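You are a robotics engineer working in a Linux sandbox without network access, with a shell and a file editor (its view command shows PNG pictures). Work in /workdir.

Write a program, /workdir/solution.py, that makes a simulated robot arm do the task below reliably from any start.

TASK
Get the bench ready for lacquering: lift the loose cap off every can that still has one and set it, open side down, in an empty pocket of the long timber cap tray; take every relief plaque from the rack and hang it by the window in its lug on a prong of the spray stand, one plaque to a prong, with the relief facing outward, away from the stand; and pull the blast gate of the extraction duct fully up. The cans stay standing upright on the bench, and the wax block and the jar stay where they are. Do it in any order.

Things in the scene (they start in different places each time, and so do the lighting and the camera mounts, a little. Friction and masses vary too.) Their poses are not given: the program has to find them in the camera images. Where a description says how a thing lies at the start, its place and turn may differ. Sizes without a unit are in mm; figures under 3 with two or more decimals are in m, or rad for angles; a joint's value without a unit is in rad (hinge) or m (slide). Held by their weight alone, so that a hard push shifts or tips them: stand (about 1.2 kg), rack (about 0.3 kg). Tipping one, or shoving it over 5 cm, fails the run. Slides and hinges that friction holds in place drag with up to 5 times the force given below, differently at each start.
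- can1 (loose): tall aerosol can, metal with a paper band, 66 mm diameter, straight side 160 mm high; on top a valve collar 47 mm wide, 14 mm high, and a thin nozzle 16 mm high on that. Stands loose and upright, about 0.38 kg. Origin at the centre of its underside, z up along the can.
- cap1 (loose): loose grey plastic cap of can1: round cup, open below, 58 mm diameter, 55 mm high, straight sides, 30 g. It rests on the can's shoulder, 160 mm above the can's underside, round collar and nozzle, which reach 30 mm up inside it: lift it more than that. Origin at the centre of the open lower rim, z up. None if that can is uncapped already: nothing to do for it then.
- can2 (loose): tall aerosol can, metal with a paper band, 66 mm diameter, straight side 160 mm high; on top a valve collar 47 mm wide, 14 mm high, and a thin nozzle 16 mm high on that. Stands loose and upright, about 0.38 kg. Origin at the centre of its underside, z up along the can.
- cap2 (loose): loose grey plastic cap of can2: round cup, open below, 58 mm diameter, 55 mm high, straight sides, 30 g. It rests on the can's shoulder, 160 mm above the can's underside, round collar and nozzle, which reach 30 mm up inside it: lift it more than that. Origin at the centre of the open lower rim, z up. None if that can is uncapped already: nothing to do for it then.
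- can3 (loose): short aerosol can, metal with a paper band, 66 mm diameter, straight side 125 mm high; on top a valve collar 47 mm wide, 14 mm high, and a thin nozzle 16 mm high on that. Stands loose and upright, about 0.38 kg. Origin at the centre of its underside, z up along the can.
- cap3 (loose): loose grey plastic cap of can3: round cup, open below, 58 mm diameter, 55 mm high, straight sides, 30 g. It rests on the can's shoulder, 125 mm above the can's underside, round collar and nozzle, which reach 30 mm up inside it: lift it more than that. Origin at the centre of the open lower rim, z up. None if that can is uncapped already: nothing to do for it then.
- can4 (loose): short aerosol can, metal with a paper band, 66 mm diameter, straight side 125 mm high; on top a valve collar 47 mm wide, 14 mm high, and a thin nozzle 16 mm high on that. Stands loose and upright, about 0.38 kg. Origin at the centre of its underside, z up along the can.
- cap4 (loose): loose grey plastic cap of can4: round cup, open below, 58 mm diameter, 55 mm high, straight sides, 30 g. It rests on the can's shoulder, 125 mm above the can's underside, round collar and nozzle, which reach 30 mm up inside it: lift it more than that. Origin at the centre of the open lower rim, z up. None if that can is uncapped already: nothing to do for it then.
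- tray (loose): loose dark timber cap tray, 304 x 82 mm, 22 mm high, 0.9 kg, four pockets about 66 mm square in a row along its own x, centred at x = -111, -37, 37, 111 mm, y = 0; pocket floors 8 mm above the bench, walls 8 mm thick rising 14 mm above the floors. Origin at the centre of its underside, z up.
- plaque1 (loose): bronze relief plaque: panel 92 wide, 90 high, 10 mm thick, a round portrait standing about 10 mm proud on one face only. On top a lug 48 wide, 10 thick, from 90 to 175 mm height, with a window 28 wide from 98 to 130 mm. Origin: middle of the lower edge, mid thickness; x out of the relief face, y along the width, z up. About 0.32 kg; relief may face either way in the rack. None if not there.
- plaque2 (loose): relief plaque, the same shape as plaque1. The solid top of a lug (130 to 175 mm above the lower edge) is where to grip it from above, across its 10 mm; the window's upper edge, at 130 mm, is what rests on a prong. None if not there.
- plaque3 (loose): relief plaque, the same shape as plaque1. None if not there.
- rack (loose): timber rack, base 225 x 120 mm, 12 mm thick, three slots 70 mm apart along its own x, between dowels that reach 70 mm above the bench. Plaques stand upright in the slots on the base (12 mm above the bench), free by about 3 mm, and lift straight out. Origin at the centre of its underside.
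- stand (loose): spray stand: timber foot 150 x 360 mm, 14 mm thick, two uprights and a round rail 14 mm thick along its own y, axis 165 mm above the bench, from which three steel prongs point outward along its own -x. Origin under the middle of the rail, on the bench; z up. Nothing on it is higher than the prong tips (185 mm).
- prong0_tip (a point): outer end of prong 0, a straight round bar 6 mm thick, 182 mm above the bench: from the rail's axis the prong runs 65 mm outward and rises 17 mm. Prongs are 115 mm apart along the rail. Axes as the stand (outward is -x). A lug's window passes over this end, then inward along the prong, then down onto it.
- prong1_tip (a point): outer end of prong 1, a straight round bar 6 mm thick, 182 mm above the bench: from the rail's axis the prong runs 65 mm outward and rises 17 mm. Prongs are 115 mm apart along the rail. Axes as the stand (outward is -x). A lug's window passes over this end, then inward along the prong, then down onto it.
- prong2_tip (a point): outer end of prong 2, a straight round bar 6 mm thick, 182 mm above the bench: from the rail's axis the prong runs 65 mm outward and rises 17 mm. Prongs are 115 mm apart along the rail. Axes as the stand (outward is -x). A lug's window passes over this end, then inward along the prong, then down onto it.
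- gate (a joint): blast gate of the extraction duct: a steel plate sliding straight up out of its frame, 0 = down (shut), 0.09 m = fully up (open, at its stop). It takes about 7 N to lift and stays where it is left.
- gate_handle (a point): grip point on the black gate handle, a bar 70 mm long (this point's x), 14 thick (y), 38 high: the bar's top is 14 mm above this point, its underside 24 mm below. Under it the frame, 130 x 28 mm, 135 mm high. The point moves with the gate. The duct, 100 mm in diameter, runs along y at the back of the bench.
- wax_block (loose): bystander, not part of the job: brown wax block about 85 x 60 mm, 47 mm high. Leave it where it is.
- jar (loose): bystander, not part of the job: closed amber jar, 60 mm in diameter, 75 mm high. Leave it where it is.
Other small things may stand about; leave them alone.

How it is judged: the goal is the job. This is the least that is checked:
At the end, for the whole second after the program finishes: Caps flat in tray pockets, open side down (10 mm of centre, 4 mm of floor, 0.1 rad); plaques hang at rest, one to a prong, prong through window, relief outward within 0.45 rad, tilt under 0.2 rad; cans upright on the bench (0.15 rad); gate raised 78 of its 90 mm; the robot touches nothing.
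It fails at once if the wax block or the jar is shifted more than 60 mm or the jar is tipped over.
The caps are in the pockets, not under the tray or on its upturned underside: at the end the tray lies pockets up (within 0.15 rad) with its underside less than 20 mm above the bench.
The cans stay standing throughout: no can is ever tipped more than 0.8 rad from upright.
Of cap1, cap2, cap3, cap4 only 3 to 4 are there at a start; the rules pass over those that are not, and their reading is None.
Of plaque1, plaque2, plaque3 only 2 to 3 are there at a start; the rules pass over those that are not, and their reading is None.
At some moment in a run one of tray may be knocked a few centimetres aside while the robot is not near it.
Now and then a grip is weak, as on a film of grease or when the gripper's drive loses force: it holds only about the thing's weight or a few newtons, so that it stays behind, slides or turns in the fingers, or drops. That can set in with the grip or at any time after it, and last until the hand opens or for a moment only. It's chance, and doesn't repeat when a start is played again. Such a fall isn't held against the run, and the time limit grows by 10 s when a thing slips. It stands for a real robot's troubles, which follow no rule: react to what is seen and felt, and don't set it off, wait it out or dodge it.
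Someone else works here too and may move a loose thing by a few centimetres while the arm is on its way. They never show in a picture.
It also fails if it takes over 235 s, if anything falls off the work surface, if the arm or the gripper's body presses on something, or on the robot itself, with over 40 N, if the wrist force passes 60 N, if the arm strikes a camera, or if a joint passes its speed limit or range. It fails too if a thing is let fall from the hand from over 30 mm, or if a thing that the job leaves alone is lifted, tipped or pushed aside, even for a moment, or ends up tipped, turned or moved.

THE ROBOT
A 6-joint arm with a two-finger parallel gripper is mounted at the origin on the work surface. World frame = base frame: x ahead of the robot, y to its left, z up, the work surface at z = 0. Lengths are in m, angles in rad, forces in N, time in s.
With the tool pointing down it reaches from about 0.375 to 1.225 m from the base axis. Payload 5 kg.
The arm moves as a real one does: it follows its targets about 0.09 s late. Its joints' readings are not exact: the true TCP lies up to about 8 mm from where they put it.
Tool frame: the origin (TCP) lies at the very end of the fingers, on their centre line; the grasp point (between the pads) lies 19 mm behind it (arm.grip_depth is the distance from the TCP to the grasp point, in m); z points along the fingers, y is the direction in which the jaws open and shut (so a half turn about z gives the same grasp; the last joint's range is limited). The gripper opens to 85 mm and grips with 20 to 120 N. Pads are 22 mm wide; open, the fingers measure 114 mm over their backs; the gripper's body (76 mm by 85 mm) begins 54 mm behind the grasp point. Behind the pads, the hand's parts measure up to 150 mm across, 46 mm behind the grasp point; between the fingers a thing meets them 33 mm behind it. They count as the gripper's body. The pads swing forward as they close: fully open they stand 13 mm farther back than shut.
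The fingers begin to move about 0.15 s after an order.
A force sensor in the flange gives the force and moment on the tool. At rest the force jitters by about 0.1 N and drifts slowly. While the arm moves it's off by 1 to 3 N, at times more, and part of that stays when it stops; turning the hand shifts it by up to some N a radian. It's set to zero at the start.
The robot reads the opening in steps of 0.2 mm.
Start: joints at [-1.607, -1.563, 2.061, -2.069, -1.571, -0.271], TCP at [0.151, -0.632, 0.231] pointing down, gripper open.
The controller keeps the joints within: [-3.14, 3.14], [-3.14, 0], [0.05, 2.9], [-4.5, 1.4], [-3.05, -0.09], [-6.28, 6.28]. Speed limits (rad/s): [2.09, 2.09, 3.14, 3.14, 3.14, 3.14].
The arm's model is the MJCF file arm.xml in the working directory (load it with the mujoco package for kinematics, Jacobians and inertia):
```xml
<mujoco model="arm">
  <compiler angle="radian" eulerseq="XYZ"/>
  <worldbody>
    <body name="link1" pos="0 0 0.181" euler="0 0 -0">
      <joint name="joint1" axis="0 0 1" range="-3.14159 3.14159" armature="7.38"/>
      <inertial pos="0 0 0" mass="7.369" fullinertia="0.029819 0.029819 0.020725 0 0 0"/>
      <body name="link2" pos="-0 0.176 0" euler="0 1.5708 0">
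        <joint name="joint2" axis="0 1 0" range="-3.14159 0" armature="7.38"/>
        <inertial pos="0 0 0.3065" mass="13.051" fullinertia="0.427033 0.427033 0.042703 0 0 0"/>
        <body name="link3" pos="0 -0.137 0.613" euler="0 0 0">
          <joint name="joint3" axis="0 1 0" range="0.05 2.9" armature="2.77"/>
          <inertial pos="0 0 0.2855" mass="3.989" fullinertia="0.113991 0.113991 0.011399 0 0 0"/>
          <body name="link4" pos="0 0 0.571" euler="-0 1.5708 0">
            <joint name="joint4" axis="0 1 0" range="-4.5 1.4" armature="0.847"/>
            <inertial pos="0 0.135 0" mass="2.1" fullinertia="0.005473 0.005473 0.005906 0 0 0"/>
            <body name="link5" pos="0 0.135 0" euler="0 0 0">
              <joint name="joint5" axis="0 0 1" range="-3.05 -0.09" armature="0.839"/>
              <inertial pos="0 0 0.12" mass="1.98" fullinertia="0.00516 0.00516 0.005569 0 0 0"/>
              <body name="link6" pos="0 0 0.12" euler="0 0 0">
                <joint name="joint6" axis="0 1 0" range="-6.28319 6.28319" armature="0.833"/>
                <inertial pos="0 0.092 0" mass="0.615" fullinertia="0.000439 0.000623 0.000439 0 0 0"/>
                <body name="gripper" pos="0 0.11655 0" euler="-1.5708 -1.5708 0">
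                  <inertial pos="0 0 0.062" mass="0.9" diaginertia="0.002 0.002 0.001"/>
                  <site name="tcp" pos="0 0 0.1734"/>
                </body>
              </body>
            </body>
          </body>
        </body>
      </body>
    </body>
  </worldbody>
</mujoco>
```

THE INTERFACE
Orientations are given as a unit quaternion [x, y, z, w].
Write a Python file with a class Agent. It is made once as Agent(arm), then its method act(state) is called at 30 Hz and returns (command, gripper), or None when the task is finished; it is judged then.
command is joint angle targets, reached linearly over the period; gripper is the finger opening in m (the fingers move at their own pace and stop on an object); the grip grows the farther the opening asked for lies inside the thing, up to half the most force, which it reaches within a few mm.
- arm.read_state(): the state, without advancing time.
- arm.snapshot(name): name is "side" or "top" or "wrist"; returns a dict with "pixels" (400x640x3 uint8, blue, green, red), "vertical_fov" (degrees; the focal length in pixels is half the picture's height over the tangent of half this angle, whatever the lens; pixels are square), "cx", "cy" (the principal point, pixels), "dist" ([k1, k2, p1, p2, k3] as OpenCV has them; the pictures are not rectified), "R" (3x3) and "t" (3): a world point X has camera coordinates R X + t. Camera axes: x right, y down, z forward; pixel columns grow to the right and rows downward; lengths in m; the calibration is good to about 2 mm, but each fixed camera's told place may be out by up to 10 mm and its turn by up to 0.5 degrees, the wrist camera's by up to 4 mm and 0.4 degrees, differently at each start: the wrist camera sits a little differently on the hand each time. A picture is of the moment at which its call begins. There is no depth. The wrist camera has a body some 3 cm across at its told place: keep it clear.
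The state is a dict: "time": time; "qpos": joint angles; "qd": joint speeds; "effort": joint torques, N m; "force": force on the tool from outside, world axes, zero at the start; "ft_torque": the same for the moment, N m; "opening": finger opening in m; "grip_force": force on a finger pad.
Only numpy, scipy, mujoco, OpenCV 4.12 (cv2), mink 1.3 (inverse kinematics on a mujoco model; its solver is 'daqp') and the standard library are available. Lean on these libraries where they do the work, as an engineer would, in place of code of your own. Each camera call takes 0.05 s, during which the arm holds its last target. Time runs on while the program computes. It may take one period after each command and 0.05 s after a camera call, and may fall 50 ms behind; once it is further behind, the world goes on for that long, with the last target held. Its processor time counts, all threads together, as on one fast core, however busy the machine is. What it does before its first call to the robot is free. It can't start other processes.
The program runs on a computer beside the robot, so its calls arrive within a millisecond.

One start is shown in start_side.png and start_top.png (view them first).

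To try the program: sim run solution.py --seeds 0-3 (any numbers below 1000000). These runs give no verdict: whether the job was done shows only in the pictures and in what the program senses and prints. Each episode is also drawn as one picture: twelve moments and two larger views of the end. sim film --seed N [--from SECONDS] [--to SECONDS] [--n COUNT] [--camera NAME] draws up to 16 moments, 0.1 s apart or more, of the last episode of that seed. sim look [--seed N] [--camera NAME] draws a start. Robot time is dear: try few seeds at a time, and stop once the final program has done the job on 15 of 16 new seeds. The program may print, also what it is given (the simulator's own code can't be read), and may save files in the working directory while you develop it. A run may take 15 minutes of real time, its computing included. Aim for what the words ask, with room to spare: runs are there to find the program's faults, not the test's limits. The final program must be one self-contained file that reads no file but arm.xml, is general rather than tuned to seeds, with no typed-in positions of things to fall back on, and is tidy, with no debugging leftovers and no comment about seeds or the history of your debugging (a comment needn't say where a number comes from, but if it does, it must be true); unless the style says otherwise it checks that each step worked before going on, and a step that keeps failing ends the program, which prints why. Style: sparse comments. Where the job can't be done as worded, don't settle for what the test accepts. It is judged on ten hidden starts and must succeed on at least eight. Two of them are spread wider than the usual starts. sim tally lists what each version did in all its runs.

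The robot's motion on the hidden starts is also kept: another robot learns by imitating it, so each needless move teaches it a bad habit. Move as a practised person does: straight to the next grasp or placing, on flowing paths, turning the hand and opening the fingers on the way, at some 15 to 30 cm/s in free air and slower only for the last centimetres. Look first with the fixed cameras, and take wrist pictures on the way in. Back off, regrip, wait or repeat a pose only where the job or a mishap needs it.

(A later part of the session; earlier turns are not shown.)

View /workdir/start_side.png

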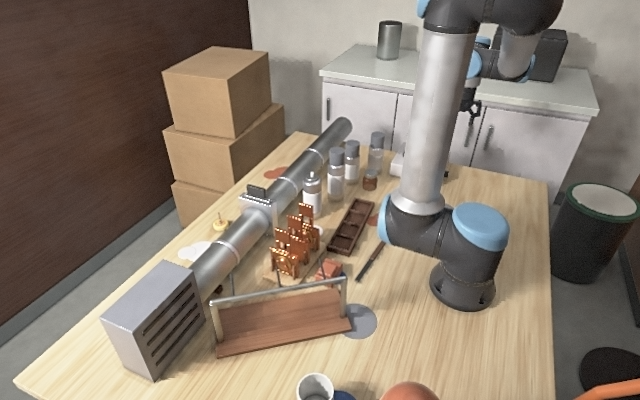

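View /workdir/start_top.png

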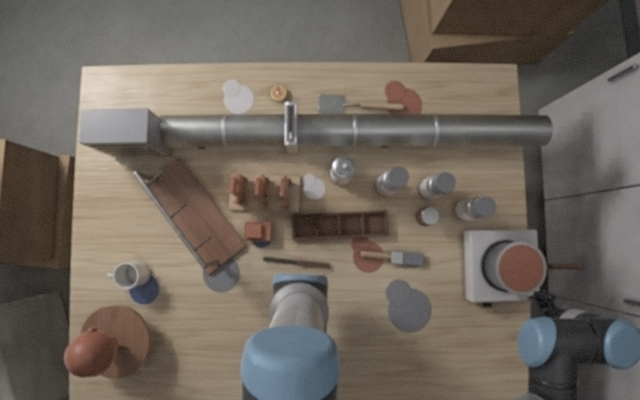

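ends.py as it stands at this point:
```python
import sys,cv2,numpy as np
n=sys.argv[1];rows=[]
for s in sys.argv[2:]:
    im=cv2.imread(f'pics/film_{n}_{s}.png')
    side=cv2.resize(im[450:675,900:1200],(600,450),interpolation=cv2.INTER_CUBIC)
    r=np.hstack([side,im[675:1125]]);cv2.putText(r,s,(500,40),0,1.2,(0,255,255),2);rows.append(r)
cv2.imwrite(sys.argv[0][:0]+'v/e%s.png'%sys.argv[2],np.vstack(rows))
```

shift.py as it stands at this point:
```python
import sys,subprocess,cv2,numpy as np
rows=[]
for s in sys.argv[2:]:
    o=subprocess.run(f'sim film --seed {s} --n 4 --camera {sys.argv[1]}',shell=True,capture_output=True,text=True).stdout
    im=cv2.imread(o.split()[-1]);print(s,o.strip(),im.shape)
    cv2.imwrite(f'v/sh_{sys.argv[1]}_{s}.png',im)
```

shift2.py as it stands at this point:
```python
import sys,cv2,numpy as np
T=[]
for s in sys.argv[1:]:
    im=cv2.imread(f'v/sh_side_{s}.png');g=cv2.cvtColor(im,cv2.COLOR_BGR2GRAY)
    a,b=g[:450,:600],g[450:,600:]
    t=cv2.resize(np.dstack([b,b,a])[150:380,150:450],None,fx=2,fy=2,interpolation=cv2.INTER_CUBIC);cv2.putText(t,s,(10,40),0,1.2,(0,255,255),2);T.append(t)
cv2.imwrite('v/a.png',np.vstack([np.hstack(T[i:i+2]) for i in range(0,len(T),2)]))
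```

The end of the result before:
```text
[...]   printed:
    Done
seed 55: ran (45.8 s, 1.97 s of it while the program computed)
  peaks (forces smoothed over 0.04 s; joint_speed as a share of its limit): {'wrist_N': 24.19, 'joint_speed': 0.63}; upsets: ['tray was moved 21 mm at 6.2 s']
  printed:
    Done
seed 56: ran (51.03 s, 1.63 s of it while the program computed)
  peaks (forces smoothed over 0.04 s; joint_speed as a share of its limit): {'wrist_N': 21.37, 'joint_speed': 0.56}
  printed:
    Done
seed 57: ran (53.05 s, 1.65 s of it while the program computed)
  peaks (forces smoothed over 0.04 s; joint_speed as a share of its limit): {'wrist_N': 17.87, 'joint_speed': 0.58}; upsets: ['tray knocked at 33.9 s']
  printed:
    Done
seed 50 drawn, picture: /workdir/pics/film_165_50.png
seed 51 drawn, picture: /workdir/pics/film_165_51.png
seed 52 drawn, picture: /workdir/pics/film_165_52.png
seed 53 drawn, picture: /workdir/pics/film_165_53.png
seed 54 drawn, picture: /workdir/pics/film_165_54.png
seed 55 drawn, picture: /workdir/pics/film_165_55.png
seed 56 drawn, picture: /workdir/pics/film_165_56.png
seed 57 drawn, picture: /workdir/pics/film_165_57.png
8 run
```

```bash
cd /workdir && sim tally | tail -1; sim run solution.py --seeds 58-65; sim tally | tail -1; python ends.py 165 50 51 52 53; python ends.py 165 54 55 56 57
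```

View /workdir/v/e50.png

View /workdir/v/e54.png

```text
version 22, solution.py as it stands: 8 runs, on seeds 50-57; peak wrist force 25 N, highest fall 0 mm, largest shift of a thing to be left alone 8 mm
seed 58: ran (54.63 s, 3.06 s of it while the program computed)
  peaks (forces smoothed over 0.04 s; joint_speed as a share of its limit): {'wrist_N': 22.92, 'joint_speed': 0.61}; upsets: ['tray was moved 17 mm at 7.5 s']
  printed:
    Done
seed 59: ran (46.24 s, 1.79 s of it while the program computed)
  peaks (forces smoothed over 0.04 s; joint_speed as a share of its limit): {'wrist_N': 17.26, 'joint_speed': 0.69}; upsets: ['tray was moved 15 mm at 6.3 s', 'tray knocked at 24.5 s']
  printed:
    Done
seed 60: ran (61.13 s, 1.93 s of it while the program computed)
  peaks (forces smoothed over 0.04 s; joint_speed as a share of its limit): {'wrist_N': 20.35, 'joint_speed': 0.62}
  printed:
    Done
seed 61: ran (51.19 s, 2.29 s of it while the program computed)
  peaks (forces smoothed over 0.04 s; joint_speed as a share of its limit): {'wrist_N': 17.98, 'joint_speed': 0.56}; upsets: ['tray was moved 24 mm at 7.2 s', 'tray knocked at 9.9 s']
  printed:
    Done
seed 62: ran (44.82 s, 1.58 s of it while the program computed)
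  peaks (forces smoothed over 0.04 s; joint_speed as a share of its limit): {'wrist_N': 20.3, 'joint_speed': 0.59}; upsets: ['tray was moved 25 mm at 6.7 s', 'tray knocked at 25.7 s']
  printed:
    Done
seed 63: ran (49.38 s, 2.38 s of it while the program computed)
  peaks (forces smoothed over 0.04 s; joint_speed as a share of its limit): {'wrist_N': 22.48, 'joint_speed': 0.58}; upsets: ['tray was moved 30 mm at 7.0 s', 'tray knocked at 32.2 s']
  printed:
    Done
seed 64: ran (52.31 s, 1.59 s of it while the program computed)
  peaks (forces smoothed over 0.04 s; joint_speed as a share of its limit): {'wrist_N': 21.68, 'joint_speed': 0.66}; upsets: ['tray was moved 25 mm at 3.7 s']
  printed:
    Done
seed 65: ran (53.23 s, 2.01 s of it while the program computed)
  peaks (forces smoothed over 0.04 s; joint_speed as a share of its limit): {'wrist_N': 20.9, 'joint_speed': 0.66}; upsets: ['tray was moved 23 mm at 6.8 s', 'tray knocked at 44.0 s']
  printed:
    Trying to set a cap in the tray: the tray is not where it was seen
    Trying to set a cap in the tray: the tray is not where it was seen
    Trying to set a cap in the tray: the tray is not where it was seen
    Trying to set a cap in the tray: the tray is not where it was seen
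    Done
seed 58 drawn, picture: /workdir/pics/film_173_58.png
seed 59 drawn, picture: /workdir/pics/film_173_59.png
seed 60 drawn, picture: /workdir/pics/film_173_60.png
seed 61 drawn, picture: /workdir/pics/film_173_61.png
seed 62 drawn, picture: /workdir/pics/film_173_62.png
seed 63 drawn, picture: /workdir/pics/film_173_63.png
seed 64 drawn, picture: /workdir/pics/film_173_64.png
seed 65 drawn, picture: /workdir/pics/film_173_65.png
8 run
version 22, solution.py as it stands: 16 runs, on seeds 50-65; peak wrist force 25 N, highest fall 0 mm, largest shift of a thing to be left alone 59 mm
```

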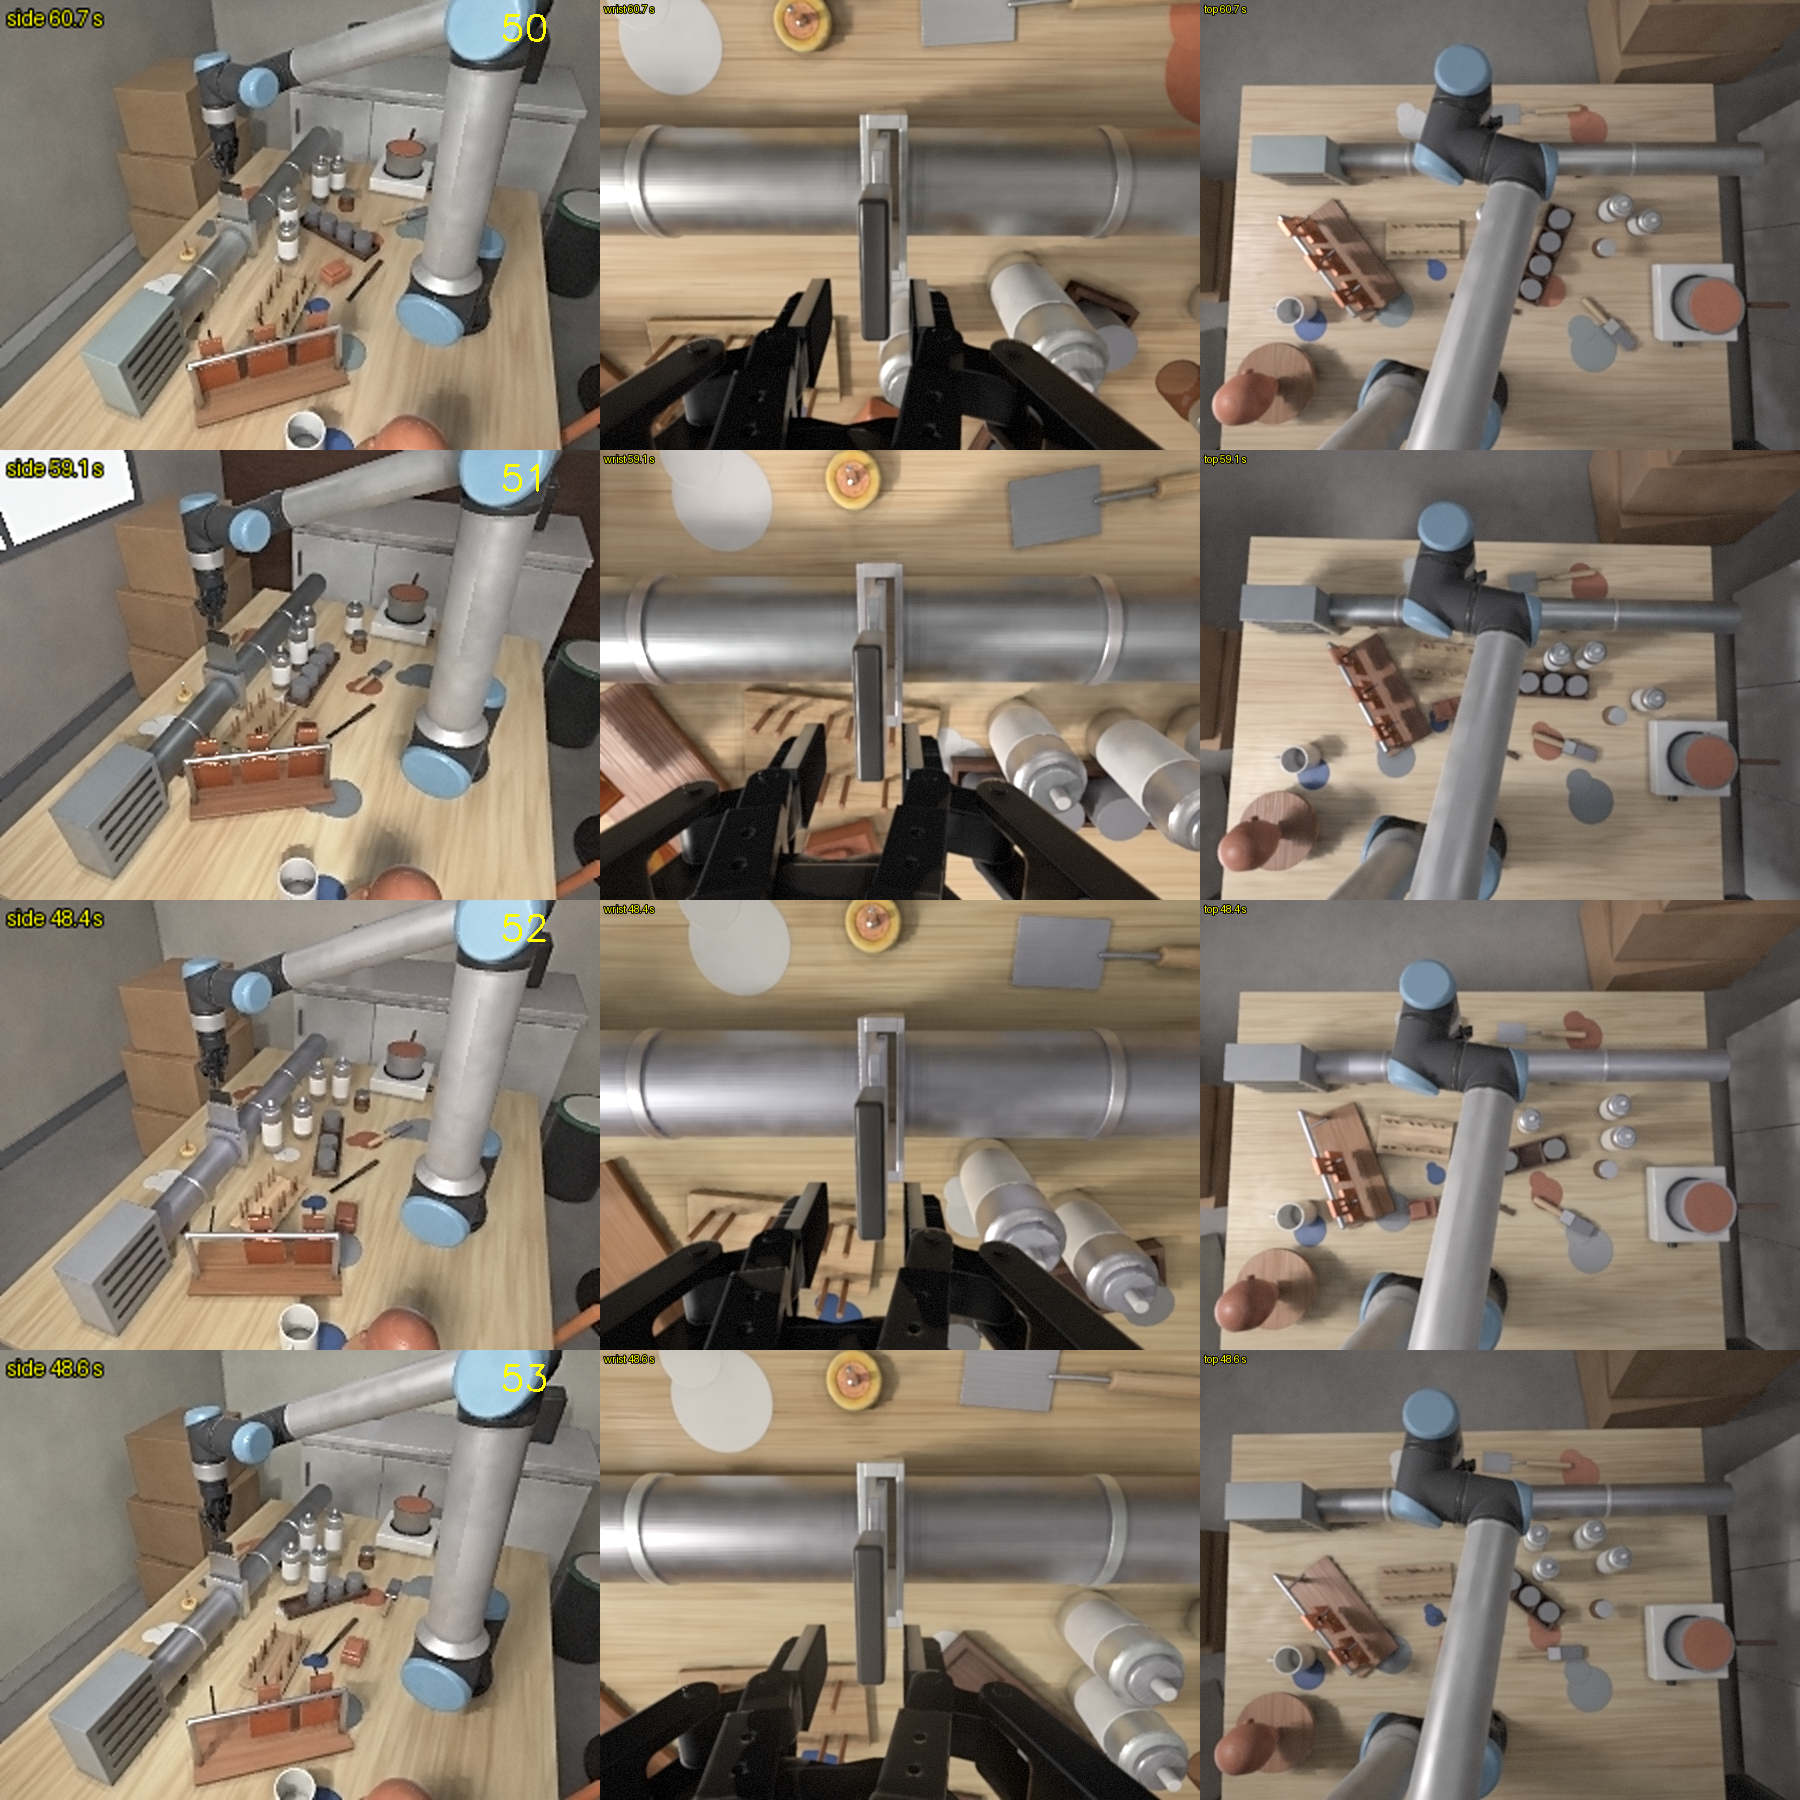

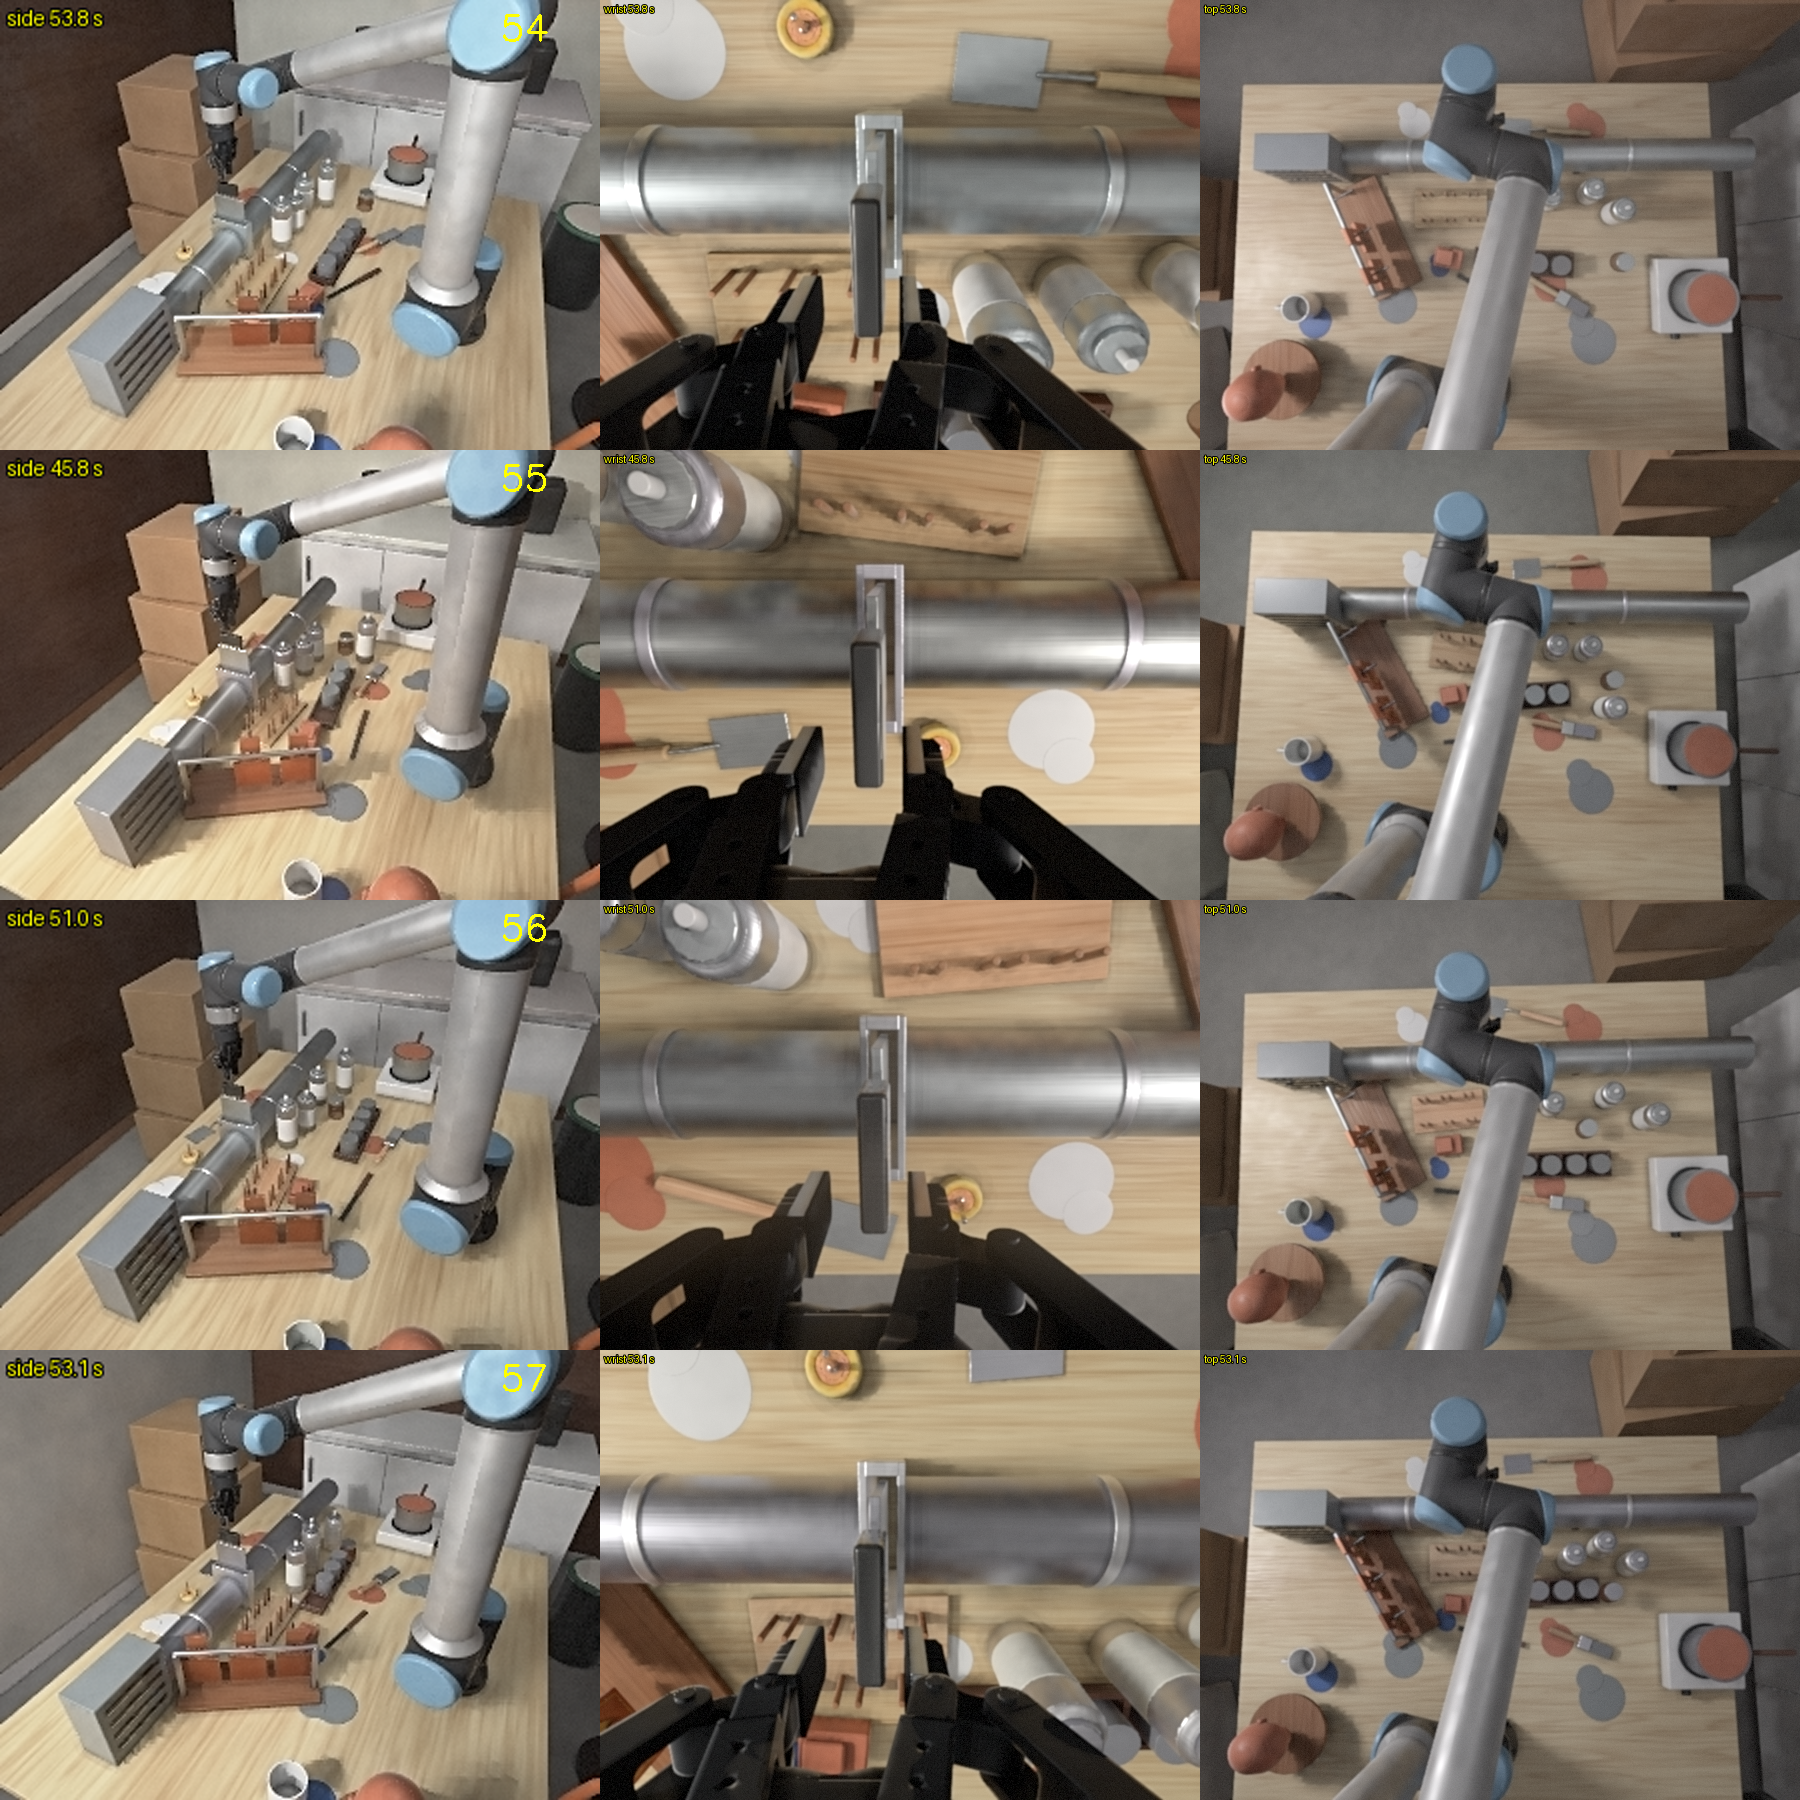

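```bash
cd /workdir && python ends.py 173 58 59 60 61; python ends.py 173 62 63 64 65; python shift.py side 58 59 60 61 62 63 64 65 >/dev/null; python shift2.py 58 59 60 61 62 63 64 65
```

View /workdir/v/e58.png

View /workdir/v/e62.png

View /workdir/v/a.png

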